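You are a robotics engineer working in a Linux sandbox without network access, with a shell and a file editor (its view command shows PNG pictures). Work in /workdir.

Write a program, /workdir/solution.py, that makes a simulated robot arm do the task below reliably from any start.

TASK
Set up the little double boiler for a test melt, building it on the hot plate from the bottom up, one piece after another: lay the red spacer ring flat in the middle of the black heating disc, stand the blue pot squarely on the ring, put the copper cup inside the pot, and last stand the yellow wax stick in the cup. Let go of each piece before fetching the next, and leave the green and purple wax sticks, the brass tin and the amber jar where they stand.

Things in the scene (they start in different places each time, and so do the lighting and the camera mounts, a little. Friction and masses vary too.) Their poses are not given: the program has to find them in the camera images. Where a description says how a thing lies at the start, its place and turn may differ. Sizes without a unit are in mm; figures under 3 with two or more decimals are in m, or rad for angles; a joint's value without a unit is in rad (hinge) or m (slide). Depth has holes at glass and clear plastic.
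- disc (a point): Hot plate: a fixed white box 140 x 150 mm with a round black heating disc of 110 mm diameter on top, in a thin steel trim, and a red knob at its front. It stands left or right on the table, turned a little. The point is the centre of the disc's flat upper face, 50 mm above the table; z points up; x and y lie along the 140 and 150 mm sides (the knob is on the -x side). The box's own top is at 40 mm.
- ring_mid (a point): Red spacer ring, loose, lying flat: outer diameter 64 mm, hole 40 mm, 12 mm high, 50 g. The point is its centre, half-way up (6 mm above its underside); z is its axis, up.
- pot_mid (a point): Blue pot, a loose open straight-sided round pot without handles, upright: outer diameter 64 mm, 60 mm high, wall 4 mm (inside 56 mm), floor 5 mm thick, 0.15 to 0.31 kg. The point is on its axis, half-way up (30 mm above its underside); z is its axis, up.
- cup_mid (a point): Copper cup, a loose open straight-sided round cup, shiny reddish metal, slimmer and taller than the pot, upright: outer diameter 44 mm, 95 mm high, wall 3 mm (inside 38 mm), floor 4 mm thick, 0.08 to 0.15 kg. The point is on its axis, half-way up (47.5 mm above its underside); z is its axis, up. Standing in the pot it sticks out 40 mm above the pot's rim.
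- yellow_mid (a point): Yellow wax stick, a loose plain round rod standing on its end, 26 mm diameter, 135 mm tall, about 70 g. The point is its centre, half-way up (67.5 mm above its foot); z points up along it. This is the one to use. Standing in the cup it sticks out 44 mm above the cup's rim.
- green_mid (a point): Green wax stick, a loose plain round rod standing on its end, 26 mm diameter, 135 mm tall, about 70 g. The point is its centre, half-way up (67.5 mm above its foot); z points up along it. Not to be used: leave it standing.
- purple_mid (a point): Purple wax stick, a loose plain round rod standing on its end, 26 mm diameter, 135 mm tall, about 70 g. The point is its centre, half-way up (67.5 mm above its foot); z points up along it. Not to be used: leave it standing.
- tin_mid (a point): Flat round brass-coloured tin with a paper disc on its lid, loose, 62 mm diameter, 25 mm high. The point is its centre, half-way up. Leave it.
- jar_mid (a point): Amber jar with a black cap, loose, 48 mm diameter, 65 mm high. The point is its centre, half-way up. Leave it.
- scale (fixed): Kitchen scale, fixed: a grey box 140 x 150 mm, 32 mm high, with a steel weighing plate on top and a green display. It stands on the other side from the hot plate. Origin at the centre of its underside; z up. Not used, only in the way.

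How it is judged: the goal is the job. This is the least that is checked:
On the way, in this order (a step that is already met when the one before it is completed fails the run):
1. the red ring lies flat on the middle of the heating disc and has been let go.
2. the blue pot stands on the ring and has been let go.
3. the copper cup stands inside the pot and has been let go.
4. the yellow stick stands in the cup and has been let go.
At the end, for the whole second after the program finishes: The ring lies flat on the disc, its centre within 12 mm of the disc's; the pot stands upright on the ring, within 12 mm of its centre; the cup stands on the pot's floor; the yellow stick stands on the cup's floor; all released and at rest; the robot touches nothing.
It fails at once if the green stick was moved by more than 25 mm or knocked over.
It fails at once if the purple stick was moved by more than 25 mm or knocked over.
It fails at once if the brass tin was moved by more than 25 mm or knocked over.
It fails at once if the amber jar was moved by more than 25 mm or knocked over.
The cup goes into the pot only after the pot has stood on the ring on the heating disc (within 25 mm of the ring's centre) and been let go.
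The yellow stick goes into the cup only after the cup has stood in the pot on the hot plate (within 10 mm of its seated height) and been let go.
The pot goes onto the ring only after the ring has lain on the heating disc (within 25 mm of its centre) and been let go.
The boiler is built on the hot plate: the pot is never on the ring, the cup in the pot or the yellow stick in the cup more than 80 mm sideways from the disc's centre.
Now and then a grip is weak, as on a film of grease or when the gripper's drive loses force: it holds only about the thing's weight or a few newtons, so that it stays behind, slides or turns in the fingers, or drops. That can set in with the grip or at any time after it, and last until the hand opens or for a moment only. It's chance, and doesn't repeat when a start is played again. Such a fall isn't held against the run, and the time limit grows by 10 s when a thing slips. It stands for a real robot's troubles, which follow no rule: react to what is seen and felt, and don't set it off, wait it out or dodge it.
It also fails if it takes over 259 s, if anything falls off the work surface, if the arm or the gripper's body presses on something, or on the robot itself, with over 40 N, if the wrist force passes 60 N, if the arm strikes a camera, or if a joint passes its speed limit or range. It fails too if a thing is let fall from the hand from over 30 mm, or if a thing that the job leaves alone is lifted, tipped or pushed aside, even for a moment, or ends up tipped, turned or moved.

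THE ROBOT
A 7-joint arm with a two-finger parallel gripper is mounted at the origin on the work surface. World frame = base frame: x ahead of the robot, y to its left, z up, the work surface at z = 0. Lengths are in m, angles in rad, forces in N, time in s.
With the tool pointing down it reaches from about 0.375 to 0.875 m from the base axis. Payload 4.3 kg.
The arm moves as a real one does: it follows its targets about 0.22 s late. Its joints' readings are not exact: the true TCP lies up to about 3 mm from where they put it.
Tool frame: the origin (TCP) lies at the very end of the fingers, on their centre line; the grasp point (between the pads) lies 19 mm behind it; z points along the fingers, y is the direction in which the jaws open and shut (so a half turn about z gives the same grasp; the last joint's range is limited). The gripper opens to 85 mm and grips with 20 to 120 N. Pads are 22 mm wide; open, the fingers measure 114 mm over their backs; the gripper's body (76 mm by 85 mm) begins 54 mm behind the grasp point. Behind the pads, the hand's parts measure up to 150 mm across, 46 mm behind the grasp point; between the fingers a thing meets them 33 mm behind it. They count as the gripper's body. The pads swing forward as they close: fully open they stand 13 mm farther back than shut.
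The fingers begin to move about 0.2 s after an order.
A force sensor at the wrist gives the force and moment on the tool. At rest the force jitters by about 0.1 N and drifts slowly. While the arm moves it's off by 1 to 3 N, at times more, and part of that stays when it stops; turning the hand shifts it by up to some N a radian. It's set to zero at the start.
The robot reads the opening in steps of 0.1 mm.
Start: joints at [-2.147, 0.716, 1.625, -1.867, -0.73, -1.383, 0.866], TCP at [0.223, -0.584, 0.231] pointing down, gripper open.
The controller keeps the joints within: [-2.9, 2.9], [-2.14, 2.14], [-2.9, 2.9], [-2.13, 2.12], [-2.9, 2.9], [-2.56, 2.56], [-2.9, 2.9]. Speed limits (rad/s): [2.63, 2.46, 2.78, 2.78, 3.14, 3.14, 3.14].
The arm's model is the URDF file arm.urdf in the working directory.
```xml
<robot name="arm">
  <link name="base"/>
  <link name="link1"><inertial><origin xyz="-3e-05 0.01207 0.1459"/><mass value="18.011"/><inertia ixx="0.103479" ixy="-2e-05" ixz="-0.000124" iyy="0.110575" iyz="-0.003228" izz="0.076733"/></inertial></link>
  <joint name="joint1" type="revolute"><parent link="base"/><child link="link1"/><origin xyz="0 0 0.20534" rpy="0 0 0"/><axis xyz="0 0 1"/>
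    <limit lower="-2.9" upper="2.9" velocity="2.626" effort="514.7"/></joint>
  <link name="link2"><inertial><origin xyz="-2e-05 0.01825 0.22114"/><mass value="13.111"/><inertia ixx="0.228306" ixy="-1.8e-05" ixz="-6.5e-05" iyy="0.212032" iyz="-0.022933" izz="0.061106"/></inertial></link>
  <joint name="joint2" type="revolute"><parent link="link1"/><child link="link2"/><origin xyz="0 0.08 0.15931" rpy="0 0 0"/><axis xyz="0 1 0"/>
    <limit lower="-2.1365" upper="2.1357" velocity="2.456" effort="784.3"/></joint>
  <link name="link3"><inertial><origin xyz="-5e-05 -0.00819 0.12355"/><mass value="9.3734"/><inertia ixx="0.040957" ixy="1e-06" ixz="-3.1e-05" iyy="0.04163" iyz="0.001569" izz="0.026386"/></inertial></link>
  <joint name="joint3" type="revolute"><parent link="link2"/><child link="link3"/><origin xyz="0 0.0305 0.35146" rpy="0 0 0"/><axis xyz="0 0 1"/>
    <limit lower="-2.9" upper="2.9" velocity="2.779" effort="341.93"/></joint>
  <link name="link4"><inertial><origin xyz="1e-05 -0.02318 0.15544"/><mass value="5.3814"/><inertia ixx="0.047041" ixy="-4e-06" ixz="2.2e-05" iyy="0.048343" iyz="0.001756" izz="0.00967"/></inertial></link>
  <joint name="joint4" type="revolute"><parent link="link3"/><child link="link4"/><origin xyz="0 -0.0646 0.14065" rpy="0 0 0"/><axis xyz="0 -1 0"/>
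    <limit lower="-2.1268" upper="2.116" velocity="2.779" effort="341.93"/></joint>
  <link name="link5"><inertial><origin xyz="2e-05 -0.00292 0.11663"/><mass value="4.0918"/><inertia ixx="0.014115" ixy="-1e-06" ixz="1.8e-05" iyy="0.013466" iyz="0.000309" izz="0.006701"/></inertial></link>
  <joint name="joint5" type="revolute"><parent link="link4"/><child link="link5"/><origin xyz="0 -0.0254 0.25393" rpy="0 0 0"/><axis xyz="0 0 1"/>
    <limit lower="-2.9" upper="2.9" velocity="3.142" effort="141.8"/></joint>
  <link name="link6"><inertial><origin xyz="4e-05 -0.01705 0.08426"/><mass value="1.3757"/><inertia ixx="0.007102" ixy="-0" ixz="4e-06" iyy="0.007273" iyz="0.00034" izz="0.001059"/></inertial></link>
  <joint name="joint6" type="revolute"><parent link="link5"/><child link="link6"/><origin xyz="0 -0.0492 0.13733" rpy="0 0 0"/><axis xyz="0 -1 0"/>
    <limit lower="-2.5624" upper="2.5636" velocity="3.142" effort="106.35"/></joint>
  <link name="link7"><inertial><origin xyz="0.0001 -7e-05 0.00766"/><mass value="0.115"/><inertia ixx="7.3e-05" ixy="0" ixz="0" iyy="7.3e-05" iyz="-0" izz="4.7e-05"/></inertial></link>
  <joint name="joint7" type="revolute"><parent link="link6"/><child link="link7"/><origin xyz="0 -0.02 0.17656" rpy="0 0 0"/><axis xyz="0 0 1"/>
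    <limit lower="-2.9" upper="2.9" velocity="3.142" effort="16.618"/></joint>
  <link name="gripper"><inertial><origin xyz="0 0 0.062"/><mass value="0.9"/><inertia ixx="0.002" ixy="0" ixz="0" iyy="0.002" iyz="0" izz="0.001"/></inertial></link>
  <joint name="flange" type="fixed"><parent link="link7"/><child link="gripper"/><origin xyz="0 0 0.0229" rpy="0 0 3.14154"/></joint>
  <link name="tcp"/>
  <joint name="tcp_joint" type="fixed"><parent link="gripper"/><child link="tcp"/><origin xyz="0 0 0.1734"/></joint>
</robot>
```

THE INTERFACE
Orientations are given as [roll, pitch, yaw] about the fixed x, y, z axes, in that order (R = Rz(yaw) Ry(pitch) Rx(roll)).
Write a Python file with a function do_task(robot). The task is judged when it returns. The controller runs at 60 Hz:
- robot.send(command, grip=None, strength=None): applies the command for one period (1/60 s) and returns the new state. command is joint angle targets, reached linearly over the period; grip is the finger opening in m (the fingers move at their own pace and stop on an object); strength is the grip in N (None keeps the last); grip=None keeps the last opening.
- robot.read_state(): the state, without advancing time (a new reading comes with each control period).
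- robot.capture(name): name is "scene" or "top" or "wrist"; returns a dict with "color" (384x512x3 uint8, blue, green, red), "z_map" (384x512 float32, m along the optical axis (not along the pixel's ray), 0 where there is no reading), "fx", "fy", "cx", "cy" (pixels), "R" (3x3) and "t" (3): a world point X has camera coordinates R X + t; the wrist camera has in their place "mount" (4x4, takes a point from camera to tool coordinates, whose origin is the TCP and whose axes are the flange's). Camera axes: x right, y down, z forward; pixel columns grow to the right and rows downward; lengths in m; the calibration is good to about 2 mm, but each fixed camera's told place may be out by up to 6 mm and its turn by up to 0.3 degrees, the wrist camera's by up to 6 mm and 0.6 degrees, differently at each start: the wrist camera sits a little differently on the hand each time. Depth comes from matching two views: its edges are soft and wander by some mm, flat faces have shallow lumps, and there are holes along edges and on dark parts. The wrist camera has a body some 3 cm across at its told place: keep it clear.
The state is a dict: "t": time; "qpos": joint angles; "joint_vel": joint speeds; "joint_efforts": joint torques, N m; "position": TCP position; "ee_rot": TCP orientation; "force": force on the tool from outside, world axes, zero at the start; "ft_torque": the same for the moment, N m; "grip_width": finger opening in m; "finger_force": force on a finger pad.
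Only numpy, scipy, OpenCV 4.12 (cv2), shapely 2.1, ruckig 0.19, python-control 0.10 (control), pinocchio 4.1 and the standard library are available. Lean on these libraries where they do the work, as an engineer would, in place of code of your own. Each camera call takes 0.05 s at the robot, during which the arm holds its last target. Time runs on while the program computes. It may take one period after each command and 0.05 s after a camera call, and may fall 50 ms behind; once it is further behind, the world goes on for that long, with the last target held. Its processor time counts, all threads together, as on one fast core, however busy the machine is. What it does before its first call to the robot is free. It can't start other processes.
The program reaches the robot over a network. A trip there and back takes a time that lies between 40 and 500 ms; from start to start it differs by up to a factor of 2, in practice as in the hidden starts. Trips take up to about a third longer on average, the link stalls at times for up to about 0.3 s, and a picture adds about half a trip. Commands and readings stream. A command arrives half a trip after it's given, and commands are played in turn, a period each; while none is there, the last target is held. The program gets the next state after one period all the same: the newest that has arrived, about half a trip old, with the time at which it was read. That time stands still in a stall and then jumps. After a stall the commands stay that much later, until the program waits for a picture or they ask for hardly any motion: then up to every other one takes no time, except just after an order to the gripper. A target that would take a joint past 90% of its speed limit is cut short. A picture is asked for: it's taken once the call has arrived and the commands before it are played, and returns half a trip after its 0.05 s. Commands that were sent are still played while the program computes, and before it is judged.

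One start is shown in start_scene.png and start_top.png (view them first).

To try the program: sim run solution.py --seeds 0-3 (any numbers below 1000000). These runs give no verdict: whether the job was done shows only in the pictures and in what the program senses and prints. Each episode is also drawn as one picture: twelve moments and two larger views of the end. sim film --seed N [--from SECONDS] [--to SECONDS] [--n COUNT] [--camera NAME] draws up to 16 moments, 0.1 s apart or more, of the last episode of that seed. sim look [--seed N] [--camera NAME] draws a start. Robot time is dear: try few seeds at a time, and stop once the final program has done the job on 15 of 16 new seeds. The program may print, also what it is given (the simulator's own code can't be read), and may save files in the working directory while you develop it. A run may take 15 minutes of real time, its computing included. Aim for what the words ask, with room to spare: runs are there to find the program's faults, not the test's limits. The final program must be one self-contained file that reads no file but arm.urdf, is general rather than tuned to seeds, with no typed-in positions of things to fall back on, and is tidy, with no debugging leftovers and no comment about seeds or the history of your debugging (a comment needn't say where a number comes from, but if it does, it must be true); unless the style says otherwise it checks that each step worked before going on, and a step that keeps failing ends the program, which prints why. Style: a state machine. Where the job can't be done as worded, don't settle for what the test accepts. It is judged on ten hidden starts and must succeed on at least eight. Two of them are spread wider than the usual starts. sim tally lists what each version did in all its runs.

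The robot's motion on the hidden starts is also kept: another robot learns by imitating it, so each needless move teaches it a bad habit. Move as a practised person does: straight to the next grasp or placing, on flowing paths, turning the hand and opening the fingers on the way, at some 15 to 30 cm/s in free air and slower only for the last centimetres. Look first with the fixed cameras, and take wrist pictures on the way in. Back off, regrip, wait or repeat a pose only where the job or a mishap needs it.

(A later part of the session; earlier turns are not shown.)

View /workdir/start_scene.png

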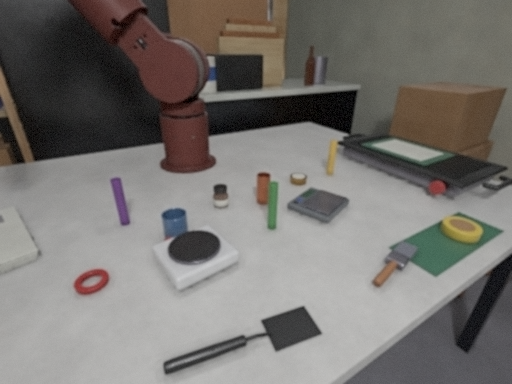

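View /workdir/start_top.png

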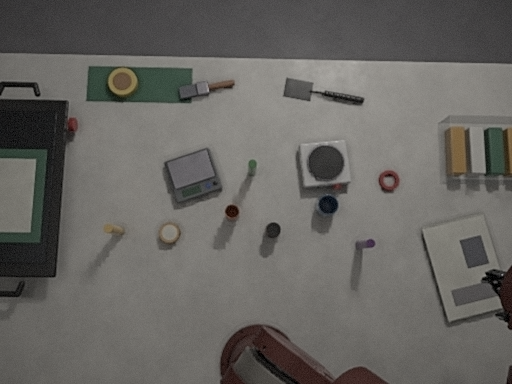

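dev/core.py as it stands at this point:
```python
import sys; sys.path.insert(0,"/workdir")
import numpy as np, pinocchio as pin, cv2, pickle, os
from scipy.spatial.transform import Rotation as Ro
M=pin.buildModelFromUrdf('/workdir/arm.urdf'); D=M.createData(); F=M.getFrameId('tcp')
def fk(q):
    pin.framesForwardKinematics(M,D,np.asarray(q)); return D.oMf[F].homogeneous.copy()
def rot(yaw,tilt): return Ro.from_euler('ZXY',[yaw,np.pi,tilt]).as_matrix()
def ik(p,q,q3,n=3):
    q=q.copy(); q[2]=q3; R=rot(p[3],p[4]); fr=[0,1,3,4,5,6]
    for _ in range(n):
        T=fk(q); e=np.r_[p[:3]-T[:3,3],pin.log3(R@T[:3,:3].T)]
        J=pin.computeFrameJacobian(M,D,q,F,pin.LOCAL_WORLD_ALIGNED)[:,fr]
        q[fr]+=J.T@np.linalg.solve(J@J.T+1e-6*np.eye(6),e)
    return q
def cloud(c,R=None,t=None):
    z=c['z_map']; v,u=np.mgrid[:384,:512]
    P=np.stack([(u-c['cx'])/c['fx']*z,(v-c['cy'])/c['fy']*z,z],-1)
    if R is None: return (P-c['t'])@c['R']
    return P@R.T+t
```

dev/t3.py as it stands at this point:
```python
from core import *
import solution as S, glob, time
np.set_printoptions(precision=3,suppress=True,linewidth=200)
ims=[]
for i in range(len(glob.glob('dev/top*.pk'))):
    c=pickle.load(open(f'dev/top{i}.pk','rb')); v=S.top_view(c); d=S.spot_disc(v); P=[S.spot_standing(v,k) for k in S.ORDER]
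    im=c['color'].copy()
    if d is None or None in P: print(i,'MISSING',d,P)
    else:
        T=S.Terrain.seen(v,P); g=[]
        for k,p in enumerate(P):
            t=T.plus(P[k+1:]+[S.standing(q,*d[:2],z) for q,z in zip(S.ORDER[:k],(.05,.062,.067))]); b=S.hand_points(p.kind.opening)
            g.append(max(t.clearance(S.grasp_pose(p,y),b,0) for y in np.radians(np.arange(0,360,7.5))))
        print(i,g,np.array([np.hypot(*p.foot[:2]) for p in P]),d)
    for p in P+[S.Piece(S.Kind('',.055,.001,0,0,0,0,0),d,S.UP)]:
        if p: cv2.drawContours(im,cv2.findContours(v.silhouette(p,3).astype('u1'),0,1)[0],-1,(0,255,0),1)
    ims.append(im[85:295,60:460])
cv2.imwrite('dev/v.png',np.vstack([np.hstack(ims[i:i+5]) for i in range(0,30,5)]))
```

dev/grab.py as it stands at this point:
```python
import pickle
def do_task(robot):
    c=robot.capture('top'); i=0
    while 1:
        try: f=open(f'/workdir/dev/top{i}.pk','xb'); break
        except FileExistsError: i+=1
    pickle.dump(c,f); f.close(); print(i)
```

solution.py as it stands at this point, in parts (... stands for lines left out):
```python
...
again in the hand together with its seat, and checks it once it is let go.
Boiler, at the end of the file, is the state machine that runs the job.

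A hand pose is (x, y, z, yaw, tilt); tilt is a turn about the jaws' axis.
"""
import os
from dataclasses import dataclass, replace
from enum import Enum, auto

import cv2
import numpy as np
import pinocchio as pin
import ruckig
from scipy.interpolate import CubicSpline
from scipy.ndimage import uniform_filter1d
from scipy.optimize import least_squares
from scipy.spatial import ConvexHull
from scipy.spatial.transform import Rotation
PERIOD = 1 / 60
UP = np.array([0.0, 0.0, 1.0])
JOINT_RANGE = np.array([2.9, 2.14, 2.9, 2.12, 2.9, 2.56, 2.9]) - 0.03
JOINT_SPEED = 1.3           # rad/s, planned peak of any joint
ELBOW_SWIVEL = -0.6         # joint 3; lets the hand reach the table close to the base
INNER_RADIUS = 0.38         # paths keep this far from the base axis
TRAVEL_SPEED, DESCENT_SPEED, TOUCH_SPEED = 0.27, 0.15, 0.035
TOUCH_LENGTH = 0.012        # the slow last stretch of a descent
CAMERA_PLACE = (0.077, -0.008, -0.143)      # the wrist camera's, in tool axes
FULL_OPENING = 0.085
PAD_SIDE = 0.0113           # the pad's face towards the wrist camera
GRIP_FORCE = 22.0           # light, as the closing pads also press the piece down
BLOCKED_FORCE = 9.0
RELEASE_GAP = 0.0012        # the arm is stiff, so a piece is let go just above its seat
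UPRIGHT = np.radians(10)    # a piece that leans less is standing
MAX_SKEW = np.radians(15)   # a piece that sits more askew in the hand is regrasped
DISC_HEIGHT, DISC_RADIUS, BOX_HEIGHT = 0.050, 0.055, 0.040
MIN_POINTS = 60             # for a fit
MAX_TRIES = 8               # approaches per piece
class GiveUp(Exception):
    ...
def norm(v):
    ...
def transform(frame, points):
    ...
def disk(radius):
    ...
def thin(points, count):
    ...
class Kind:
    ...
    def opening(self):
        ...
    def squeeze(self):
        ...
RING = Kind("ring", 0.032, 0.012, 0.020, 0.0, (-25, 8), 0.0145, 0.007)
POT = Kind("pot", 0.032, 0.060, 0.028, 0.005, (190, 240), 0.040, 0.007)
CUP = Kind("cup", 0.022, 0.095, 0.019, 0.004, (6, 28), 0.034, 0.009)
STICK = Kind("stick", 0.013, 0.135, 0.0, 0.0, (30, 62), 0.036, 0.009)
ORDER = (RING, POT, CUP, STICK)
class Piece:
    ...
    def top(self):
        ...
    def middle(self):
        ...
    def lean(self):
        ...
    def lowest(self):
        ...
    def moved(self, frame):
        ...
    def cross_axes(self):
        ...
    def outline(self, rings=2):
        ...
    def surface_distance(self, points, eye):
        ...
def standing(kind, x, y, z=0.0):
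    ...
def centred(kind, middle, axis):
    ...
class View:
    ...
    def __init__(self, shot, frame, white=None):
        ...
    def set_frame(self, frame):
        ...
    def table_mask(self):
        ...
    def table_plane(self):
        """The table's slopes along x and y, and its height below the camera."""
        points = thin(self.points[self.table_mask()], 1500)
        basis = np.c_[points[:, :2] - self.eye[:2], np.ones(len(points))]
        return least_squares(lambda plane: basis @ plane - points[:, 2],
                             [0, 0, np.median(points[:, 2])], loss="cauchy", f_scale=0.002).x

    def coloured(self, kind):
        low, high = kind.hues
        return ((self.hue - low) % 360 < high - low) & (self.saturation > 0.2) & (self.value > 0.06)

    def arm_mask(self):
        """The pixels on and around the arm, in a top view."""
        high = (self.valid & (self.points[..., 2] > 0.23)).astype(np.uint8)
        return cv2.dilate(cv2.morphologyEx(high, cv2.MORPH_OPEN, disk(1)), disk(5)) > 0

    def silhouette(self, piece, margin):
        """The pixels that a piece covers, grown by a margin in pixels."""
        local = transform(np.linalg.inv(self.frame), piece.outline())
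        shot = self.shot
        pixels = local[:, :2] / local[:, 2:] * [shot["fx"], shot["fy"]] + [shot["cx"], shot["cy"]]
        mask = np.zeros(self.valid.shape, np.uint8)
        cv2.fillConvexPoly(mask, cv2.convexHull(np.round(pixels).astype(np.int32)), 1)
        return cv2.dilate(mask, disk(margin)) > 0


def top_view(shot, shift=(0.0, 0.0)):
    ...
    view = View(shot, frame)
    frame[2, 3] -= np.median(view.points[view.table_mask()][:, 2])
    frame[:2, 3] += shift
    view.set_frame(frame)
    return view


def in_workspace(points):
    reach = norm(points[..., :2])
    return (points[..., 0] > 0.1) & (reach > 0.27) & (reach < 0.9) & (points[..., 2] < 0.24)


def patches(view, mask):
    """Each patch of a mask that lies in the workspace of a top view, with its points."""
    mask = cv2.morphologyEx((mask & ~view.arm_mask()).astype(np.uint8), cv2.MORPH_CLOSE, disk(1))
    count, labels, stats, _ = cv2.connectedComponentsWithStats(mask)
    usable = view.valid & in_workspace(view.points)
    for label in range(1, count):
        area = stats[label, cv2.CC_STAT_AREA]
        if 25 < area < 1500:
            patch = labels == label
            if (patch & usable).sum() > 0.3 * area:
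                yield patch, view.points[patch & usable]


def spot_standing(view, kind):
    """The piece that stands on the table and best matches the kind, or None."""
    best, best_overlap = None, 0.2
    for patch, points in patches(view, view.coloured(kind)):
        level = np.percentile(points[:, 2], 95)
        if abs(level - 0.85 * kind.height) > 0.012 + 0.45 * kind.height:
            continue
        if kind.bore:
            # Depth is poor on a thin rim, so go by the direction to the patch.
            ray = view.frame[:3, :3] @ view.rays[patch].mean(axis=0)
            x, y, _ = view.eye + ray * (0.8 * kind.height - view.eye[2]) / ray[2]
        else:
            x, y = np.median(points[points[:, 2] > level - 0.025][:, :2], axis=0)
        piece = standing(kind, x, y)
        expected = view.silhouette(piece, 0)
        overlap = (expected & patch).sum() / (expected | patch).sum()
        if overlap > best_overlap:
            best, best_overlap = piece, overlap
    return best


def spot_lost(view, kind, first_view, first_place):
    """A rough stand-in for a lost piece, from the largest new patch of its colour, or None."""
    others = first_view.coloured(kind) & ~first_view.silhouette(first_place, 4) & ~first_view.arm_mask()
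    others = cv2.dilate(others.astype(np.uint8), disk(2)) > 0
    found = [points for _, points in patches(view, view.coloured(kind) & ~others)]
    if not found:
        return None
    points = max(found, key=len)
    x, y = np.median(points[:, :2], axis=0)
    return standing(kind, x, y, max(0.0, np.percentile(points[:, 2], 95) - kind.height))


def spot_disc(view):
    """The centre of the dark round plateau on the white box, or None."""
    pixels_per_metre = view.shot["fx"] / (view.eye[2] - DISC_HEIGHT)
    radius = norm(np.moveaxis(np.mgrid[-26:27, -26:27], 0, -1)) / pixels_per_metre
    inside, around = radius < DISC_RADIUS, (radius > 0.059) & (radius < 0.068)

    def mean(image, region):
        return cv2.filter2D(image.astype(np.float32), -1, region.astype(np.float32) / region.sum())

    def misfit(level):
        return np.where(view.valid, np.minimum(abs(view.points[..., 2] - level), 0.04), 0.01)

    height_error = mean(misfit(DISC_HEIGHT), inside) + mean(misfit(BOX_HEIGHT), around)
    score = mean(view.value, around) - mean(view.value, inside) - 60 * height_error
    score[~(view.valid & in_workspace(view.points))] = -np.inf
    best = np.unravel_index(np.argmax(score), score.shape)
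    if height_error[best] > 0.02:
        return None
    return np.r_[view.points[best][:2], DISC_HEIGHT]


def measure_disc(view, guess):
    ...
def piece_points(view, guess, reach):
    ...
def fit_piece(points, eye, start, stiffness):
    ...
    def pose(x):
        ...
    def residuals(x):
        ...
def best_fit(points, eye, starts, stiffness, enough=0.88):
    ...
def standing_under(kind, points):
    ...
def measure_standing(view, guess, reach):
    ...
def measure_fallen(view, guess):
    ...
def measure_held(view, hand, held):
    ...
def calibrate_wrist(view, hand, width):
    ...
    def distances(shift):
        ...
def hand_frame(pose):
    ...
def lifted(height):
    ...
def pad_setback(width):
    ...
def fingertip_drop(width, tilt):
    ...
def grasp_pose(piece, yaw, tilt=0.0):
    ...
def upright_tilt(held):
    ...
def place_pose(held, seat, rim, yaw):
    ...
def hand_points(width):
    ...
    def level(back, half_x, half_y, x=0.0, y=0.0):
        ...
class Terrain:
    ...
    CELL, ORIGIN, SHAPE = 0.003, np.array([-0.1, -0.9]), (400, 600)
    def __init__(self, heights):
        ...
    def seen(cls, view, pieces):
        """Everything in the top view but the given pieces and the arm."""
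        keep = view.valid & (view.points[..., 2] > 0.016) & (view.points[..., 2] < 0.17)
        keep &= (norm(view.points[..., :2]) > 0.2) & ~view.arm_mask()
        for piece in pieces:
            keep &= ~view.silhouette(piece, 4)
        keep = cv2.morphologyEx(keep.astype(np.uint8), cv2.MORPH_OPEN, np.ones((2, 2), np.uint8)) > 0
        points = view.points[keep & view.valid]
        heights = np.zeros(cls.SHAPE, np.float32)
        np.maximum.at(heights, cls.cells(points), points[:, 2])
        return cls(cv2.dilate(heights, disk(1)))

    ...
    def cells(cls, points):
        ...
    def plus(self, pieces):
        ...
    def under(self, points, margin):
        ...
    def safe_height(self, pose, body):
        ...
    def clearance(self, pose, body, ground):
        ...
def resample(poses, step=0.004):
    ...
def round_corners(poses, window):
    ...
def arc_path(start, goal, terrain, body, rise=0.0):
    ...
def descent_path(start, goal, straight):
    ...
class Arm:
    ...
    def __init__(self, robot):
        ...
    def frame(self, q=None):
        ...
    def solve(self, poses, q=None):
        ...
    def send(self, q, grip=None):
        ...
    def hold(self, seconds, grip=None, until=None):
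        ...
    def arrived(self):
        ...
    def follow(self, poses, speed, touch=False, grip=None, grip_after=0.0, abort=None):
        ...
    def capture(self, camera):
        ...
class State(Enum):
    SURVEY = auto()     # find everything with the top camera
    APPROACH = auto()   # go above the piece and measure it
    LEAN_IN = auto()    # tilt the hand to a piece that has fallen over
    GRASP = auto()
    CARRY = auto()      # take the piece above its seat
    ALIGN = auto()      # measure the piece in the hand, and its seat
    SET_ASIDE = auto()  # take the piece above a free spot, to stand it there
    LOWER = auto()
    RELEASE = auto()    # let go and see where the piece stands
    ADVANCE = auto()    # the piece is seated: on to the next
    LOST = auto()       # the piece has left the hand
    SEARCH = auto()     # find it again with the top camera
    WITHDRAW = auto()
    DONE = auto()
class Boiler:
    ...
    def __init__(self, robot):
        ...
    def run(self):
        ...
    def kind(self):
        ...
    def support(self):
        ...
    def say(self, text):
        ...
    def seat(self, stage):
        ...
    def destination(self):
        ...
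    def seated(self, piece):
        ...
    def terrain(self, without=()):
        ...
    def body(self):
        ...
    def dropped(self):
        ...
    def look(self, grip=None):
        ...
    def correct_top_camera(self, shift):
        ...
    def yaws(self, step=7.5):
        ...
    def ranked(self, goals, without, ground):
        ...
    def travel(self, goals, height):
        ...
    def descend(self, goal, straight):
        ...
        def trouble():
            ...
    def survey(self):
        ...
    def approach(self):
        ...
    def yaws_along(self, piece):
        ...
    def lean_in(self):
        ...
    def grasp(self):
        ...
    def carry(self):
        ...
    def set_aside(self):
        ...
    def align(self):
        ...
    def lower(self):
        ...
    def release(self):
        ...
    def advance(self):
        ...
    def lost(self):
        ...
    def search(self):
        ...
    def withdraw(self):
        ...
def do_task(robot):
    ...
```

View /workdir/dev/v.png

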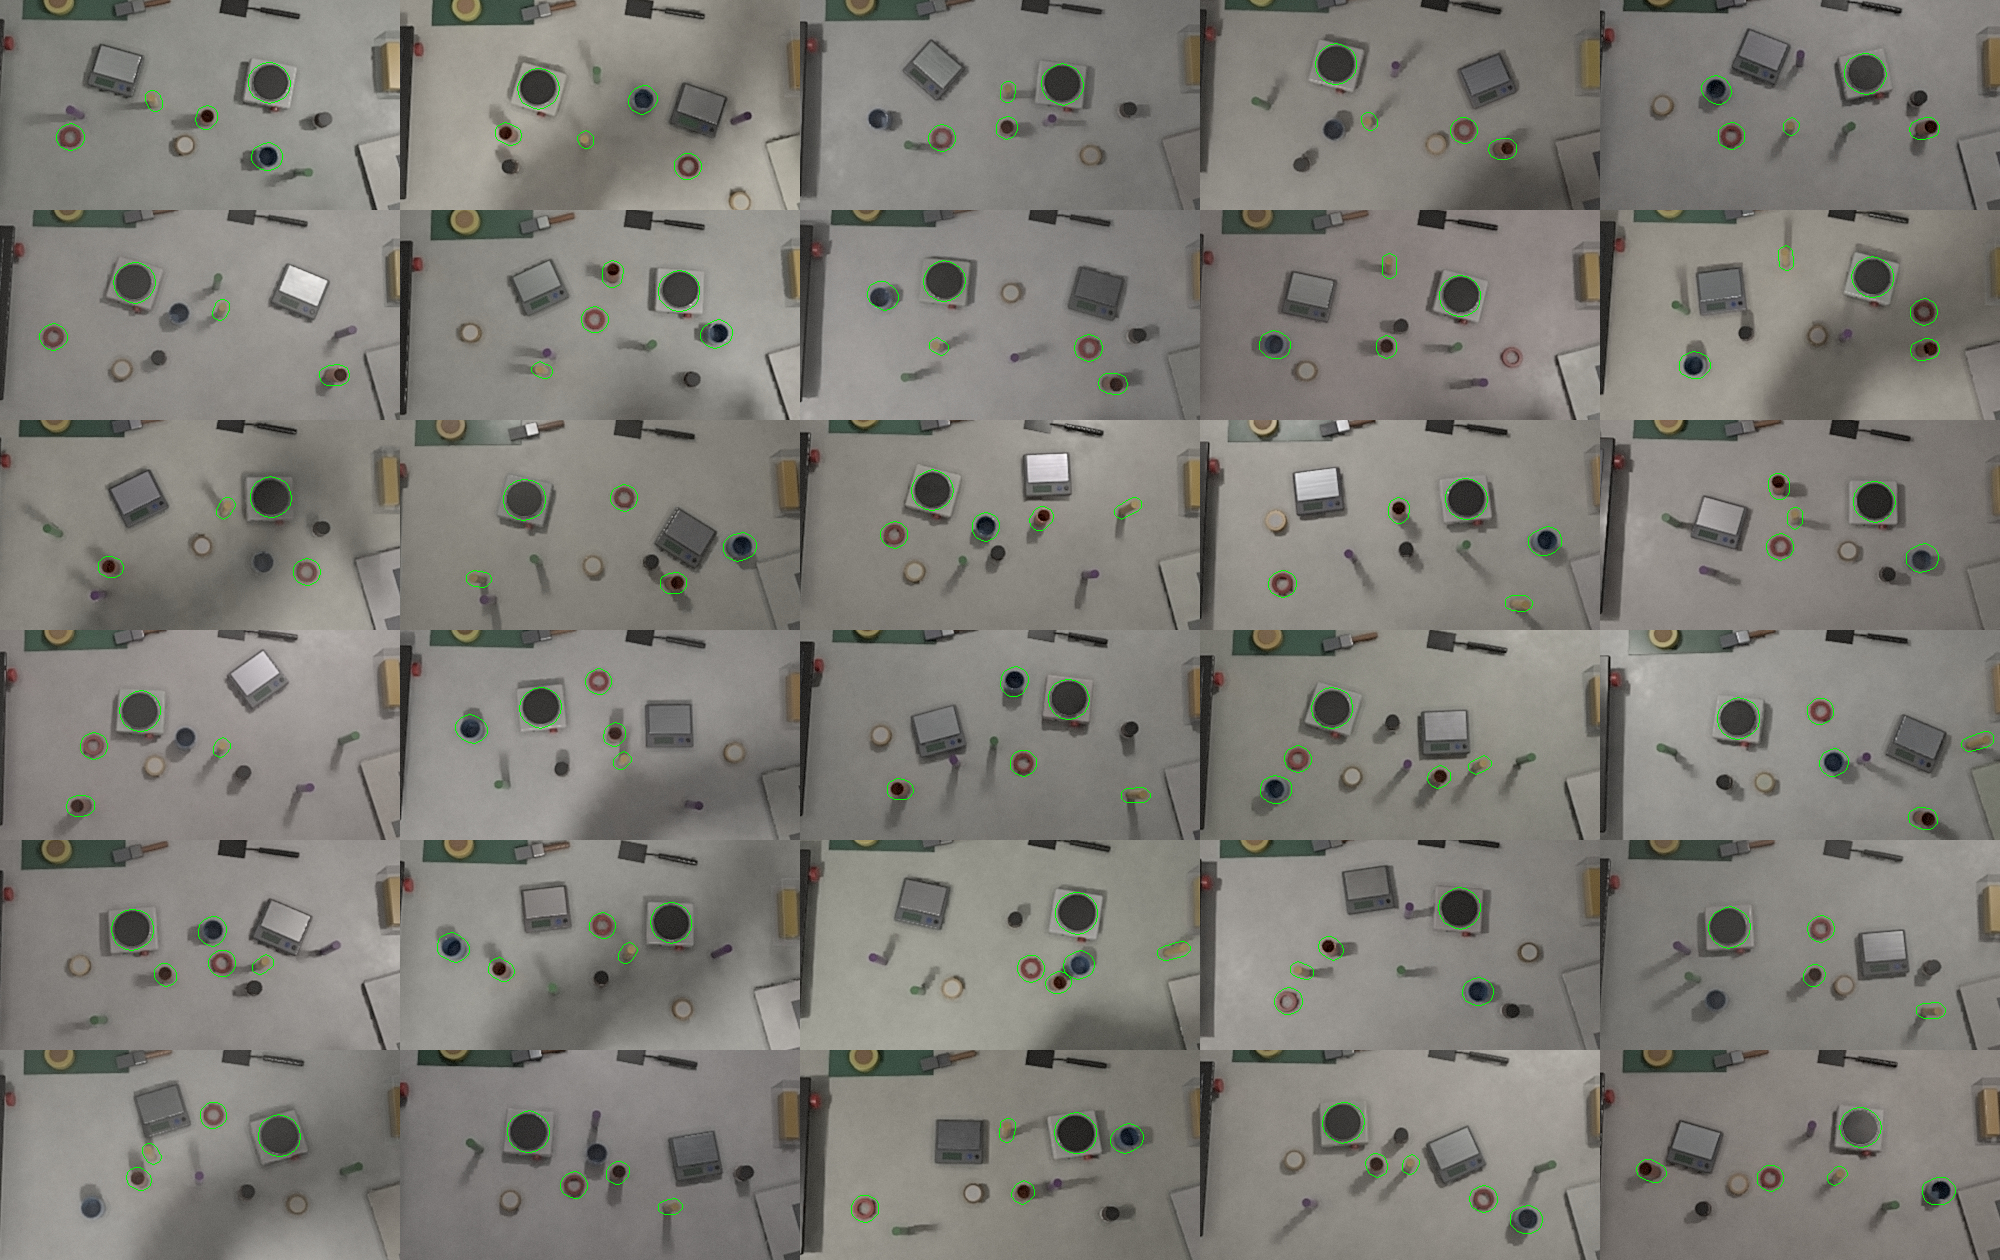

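```bash
cd /workdir; cat > dev/t4.py <<'E'
from core import *
import solution as S
ims=[]
for i in (2,3,5,8,10,15,24,25,23,22):
    c=pickle.load(open(f'dev/top{i}.pk','rb')); v=S.top_view(c)
    for k in S.ORDER[:2]:
        print(i,k.name,[(int(p.sum()),round(np.percentile(P[:,2],95),3),round(float(np.median(v.saturation[p])),2),round(float(np.median(v.hue[p])))) for p,P in S.patches(v,v.coloured(k))])
    o=cv2.cvtColor(np.dstack([v.hue,np.clip(v.saturation*4,0,1),(v.saturation>.1)*.6+.4]).astype('f4'),cv2.COLOR_HSV2BGR)*255
    ims.append(cv2.resize(o[85:295,60:460].astype('u1'),None,fx=1.6,fy=1.6))
cv2.imwrite('dev/v.png',np.vstack([np.hstack(ims[i:i+3]) for i in range(0,9,3)]))
E
python3 dev/t4.py | sed 's/np.float64//g'
```

View /workdir/dev/v.png

```text
2 ring [(30, (0.037), 0.27, 1), (215, (0.014), 0.28, 1)]
2 pot [(62, (0.038), 0.22, 219)]
3 ring [(237, (0.014), 0.3, 359)]
3 pot [(63, (0.031), 0.22, 220)]
5 ring [(32, (0.035), 0.25, 1), (226, (0.016), 0.29, 1)]
5 pot []
8 ring [(29, (0.036), 0.25, 2), (31, (0.01), 0.21, 1)]
8 pot [(255, (0.043), 0.25, 214)]
10 ring [(138, (0.017), 0.23, 359)]
10 pot [(28, (0.031), 0.27, 229)]
15 ring [(30, (0.031), 0.25, 2), (226, (0.015), 0.27, 359)]
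15 pot []
24 ring [(217, (0.016), 0.28, 1), (30, (0.031), 0.26, 1)]
24 pot []
25 ring [(185, (0.014), 0.26, 1)]
25 pot [(61, (0.031), 0.21, 216)]
23 ring [(38, (0.03), 0.31, 1), (185, (0.017), 0.24, 1)]
23 pot [(305, (0.039), 0.41, 216)]
22 ring [(32, (0.033), 0.31, 358), (251, (0.013), 0.33, 359)]
22 pot [(26, (0.029), 0.26, 228), (309, (0.042), 0.36, 218)]
```

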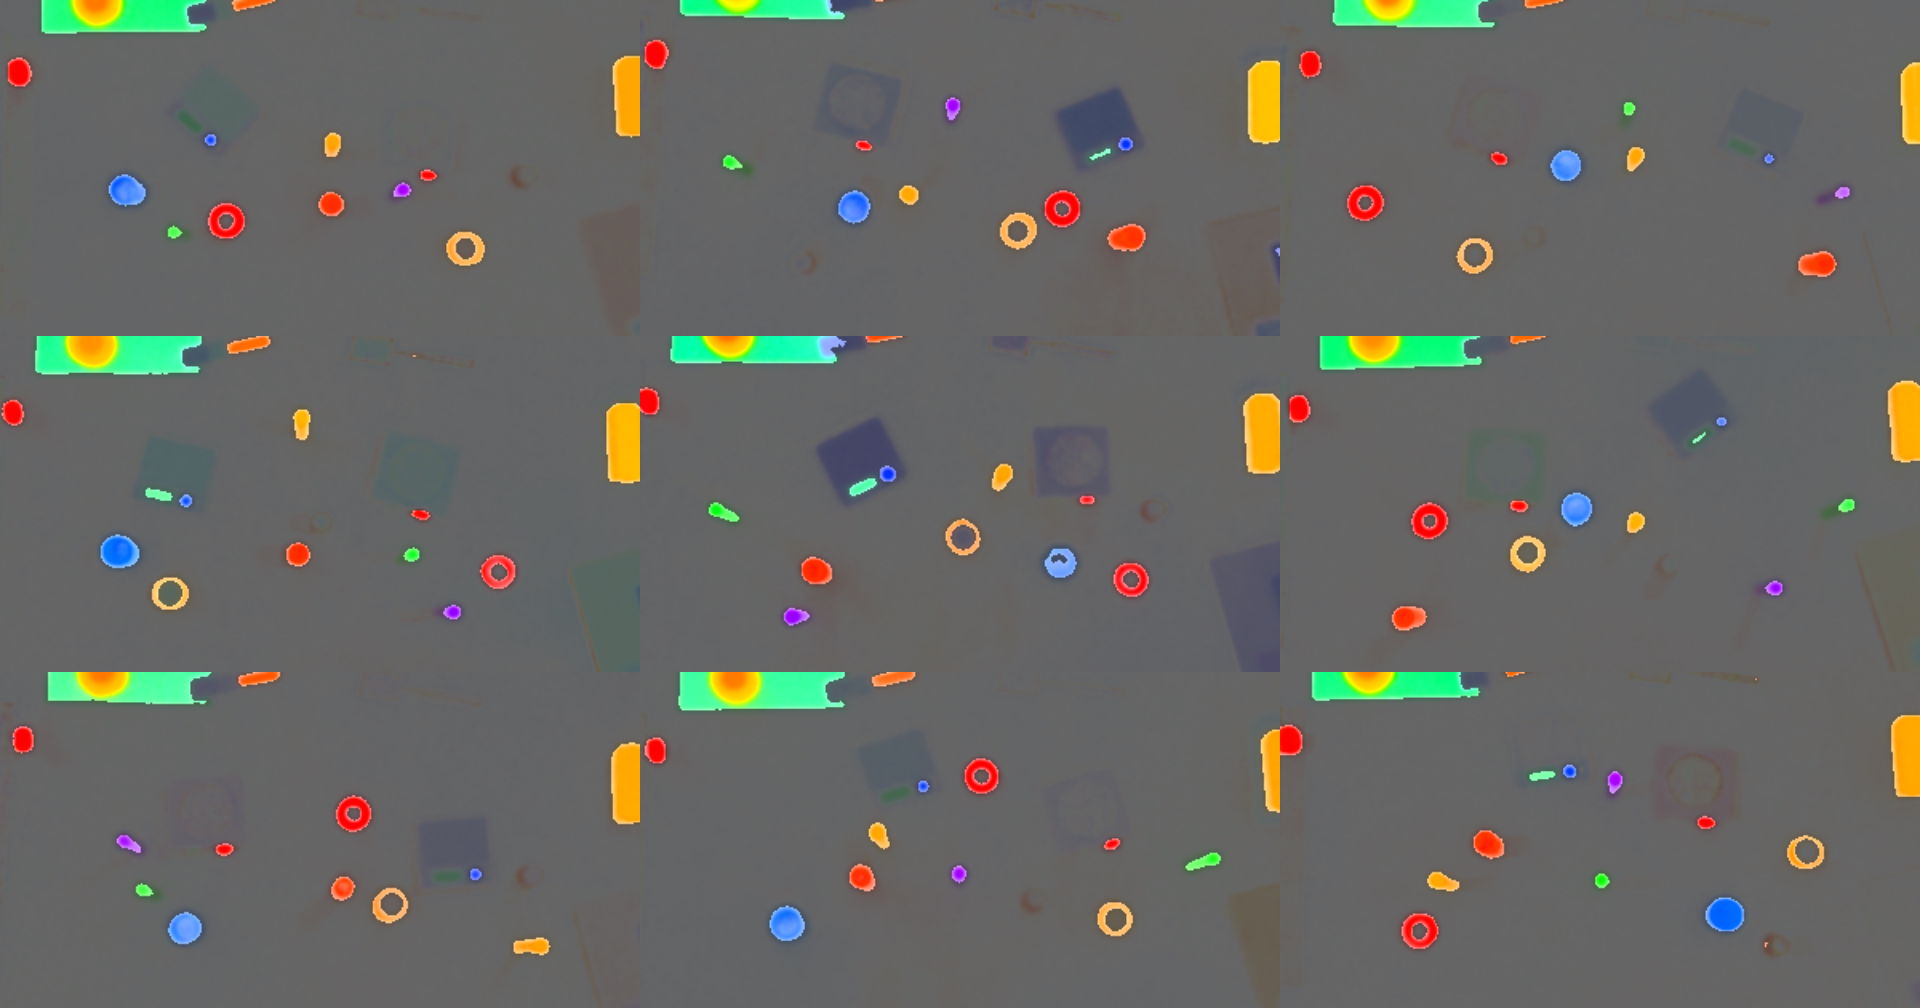

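```bash
cd /workdir; cat > dev/ed.py <<'E'
s=open('/workdir/solution.py').read()
def rep(a,b):
    global s
    assert s.count(a)==1,(a,s.count(a)); s=s.replace(a,b)
def between(a,b,new):
    global s
    i=s.index(a); j=s.index(b,i); s=s[:i]+new+s[j:]
def save(): open('/workdir/solution.py','w').write(s)
E
cd dev; python3 - <<'E'
from ed import *
between('    def coloured','    def arm_mask','''    def coloured(self, kind, level=None):
        """The pixels of the kind's hue above a saturation; by default one that suits the picture."""
        low, high = kind.hues
        match = ((self.hue - low) % 360 < high - low) & (self.saturation > 0.07) & (self.value > 0.06)
        if level is None:
            level = min(0.2, 0.4 * np.percentile(self.saturation[match], 90)) if match.any() else 0
        return match & (self.saturation > level)

''')
rep('''    for patch, points in patches(view, view.coloured(kind)):
''','''    candidates = [patch for saturation in (0.3, 0.2, 0.14, 0.1, 0.07)
                  for patch in patches(view, view.coloured(kind, saturation))]
    for patch, points in candidates:
''')
rep('''    others = first_view.coloured(kind) & ~first_view.silhouette(first_place, 4) & ~first_view.arm_mask()
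''','''    others = first_view.coloured(kind, 0.1) & ~first_view.silhouette(first_place, 4) & ~first_view.arm_mask
''')
rep("view.coloured(kind) & ~others","view.coloured(kind, 0.12) & ~others")
rep("    def arm_mask","    @cached_property\n    def arm_mask")
rep("from enum import Enum, auto\n","from enum import Enum, auto\nfrom functools import cached_property\n")
rep('''    def silhouette(''','''    @cached_property
    def workspace_mask(self):
        reach = norm(self.points[..., :2])
        return self.valid & ~self.arm_mask & (self.points[..., 0] > 0.1) & (reach > 0.27) & (reach < 0.9)

    def silhouette(''')
between('def in_workspace','def patches','')
rep("mask & ~view.arm_mask()","mask & ~view.arm_mask")
rep("& ~view.arm_mask()","& ~view.arm_mask")
between("    usable = view.valid","\n\ndef spot_standing",'''    for label in range(1, count):
        area = stats[label, cv2.CC_STAT_AREA]
        if 25 < area < 1500:
            patch = labels == label
            points = view.points[patch & view.workspace_mask]
            if len(points) > 0.3 * area:
                yield patch, points
''')
rep("score[~(view.valid & in_workspace(view.points))]","score[~view.workspace_mask]")
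rep("0.012 + 0.45 * kind.height","0.012 + 0.5 * kind.height")
save()
E
cd ..; sed -i 's/^    c=pickle/    t0=time.process_time(); c=pickle/; s/^    im=c\[/    print(round(time.process_time()-t0,2),end=" "); im=c[/' dev/t3.py; OMP_NUM_THREADS=1 python3 dev/t3.py | cut -c1-110
```

View /workdir/dev/v.png

```text
0.65 0 [0.018, 0.03, 0.03, 0.03] [0.59  0.426 0.49  0.556] [ 0.602 -0.214  0.05 ]
0.84 1 [0.03, 0.03, 0.03, 0.03] [0.423 0.554 0.526 0.42 ] [0.579 0.207 0.05 ]
0.55 2 [0.03, 0.03, 0.03, 0.03] [0.471 0.617 0.455 0.564] [ 0.59  -0.186  0.05 ]
0.52 3 [0.03, 0.03, 0.03, 0.03] [0.487 0.471 0.501 0.463] [0.632 0.194 0.05 ]
0.6 4 [0.03, 0.03, 0.03, 0.03] [0.463 0.607 0.584 0.441] [ 0.612 -0.2    0.05 ]
0.65 5 [0.03, 0.03, 0.03, 0.03] [0.657 0.528 0.512 0.532] [0.615 0.226 0.05 ]
0.52 6 [0.03, 0.03, 0.03, 0.03] [0.532 0.585 0.665 0.416] [ 0.608 -0.236  0.05 ]
0.51 7 [0.03, 0.03, 0.03, 0.03] [0.493 0.687 0.443 0.465] [0.619 0.2   0.05 ]
0.58 8 [0.03, 0.03, 0.03, 0.03] [0.545 0.588 0.444 0.69 ] [ 0.603 -0.189  0.05 ]
0.69 9 [0.03, 0.03, 0.03, 0.03] [0.652 0.487 0.549 0.686] [ 0.634 -0.204  0.05 ]
0.55 10 [0.03, 0.03, 0.03, 0.03] [0.513 0.454 0.462 0.572] [ 0.604 -0.236  0.05 ]
0.56 11 [0.03, 0.03, 0.03, 0.03] [0.643 0.64  0.426 0.524] [0.627 0.221 0.05 ]
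0.69 12 [0.03, 0.03, 0.03, 0.03] [0.586 0.51  0.55  0.69 ] [0.619 0.212 0.05 ]
0.53 13 [0.03, 0.03, 0.03, 0.03] [0.518 0.632 0.565 0.435] [ 0.604 -0.189  0.05 ]
0.61 14 [0.03, 0.03, 0.03, 0.03] [0.473 0.546 0.652 0.547] [ 0.606 -0.196  0.05 ]
0.63 15 [0.03, 0.03, 0.03, 0.03] [0.592 0.499 0.468 0.466] [0.585 0.184 0.05 ]
0.64 16 [0.03, 0.03, 0.03, 0.03] [0.696 0.67  0.518 0.441] [0.6   0.198 0.05 ]
0.49 17 [0.03, 0.03, 0.03, 0.03] [0.437 0.685 0.46  0.521] [ 0.632 -0.199  0.05 ]
0.51 18 [0.03, 0.03, 0.03, 0.03] [0.58  0.544 0.423 0.5  ] [0.623 0.235 0.05 ]
0.61 19 [0.03, 0.03, 0.03, 0.03] [0.61  0.451 0.431 0.705] [0.584 0.208 0.05 ]
0.6 20 [0.03, 0.03, 0.03, 0.03] [0.487 0.58  0.456 0.503] [0.588 0.203 0.05 ]
0.62 21 [0.03, 0.03, 0.03, 0.03] [0.621 0.692 0.546 0.531] [ 0.625 -0.231  0.05 ]
0.57 22 [0.024, 0.024, 0.03, 0.03] [0.45  0.505 0.429 0.703] [ 0.61  -0.215  0.05 ]
0.5 23 [0.03, 0.03, 0.03, 0.03] [0.497 0.424 0.545 0.528] [ 0.616 -0.177  0.05 ]
0.52 24 [0.03, 0.03, 0.03, 0.03] [0.593 0.435 0.436 0.518] [0.579 0.219 0.05 ]
0.66 25 [0.03, 0.03, 0.03, 0.03] [0.667 0.506 0.5   0.558] [ 0.589 -0.232  0.05 ]
0.67 26 [0.03, 0.024, 0.03, 0.03] [0.435 0.525 0.47  0.43 ] [0.59  0.201 0.05 ]
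0.74 27 [0.03, 0.03, 0.03, 0.03] [0.586 0.694 0.426 0.611] [ 0.604 -0.211  0.05 ]
0.61 28 [0.03, 0.03, 0.03, 0.03] [0.454 0.485 0.485 0.48 ] [0.611 0.199 0.05 ]
0.63 29 [0.03, 0.03, 0.03, 0.03] [0.468 0.599 0.655 0.474] [ 0.613 -0.197  0.05 ]
```

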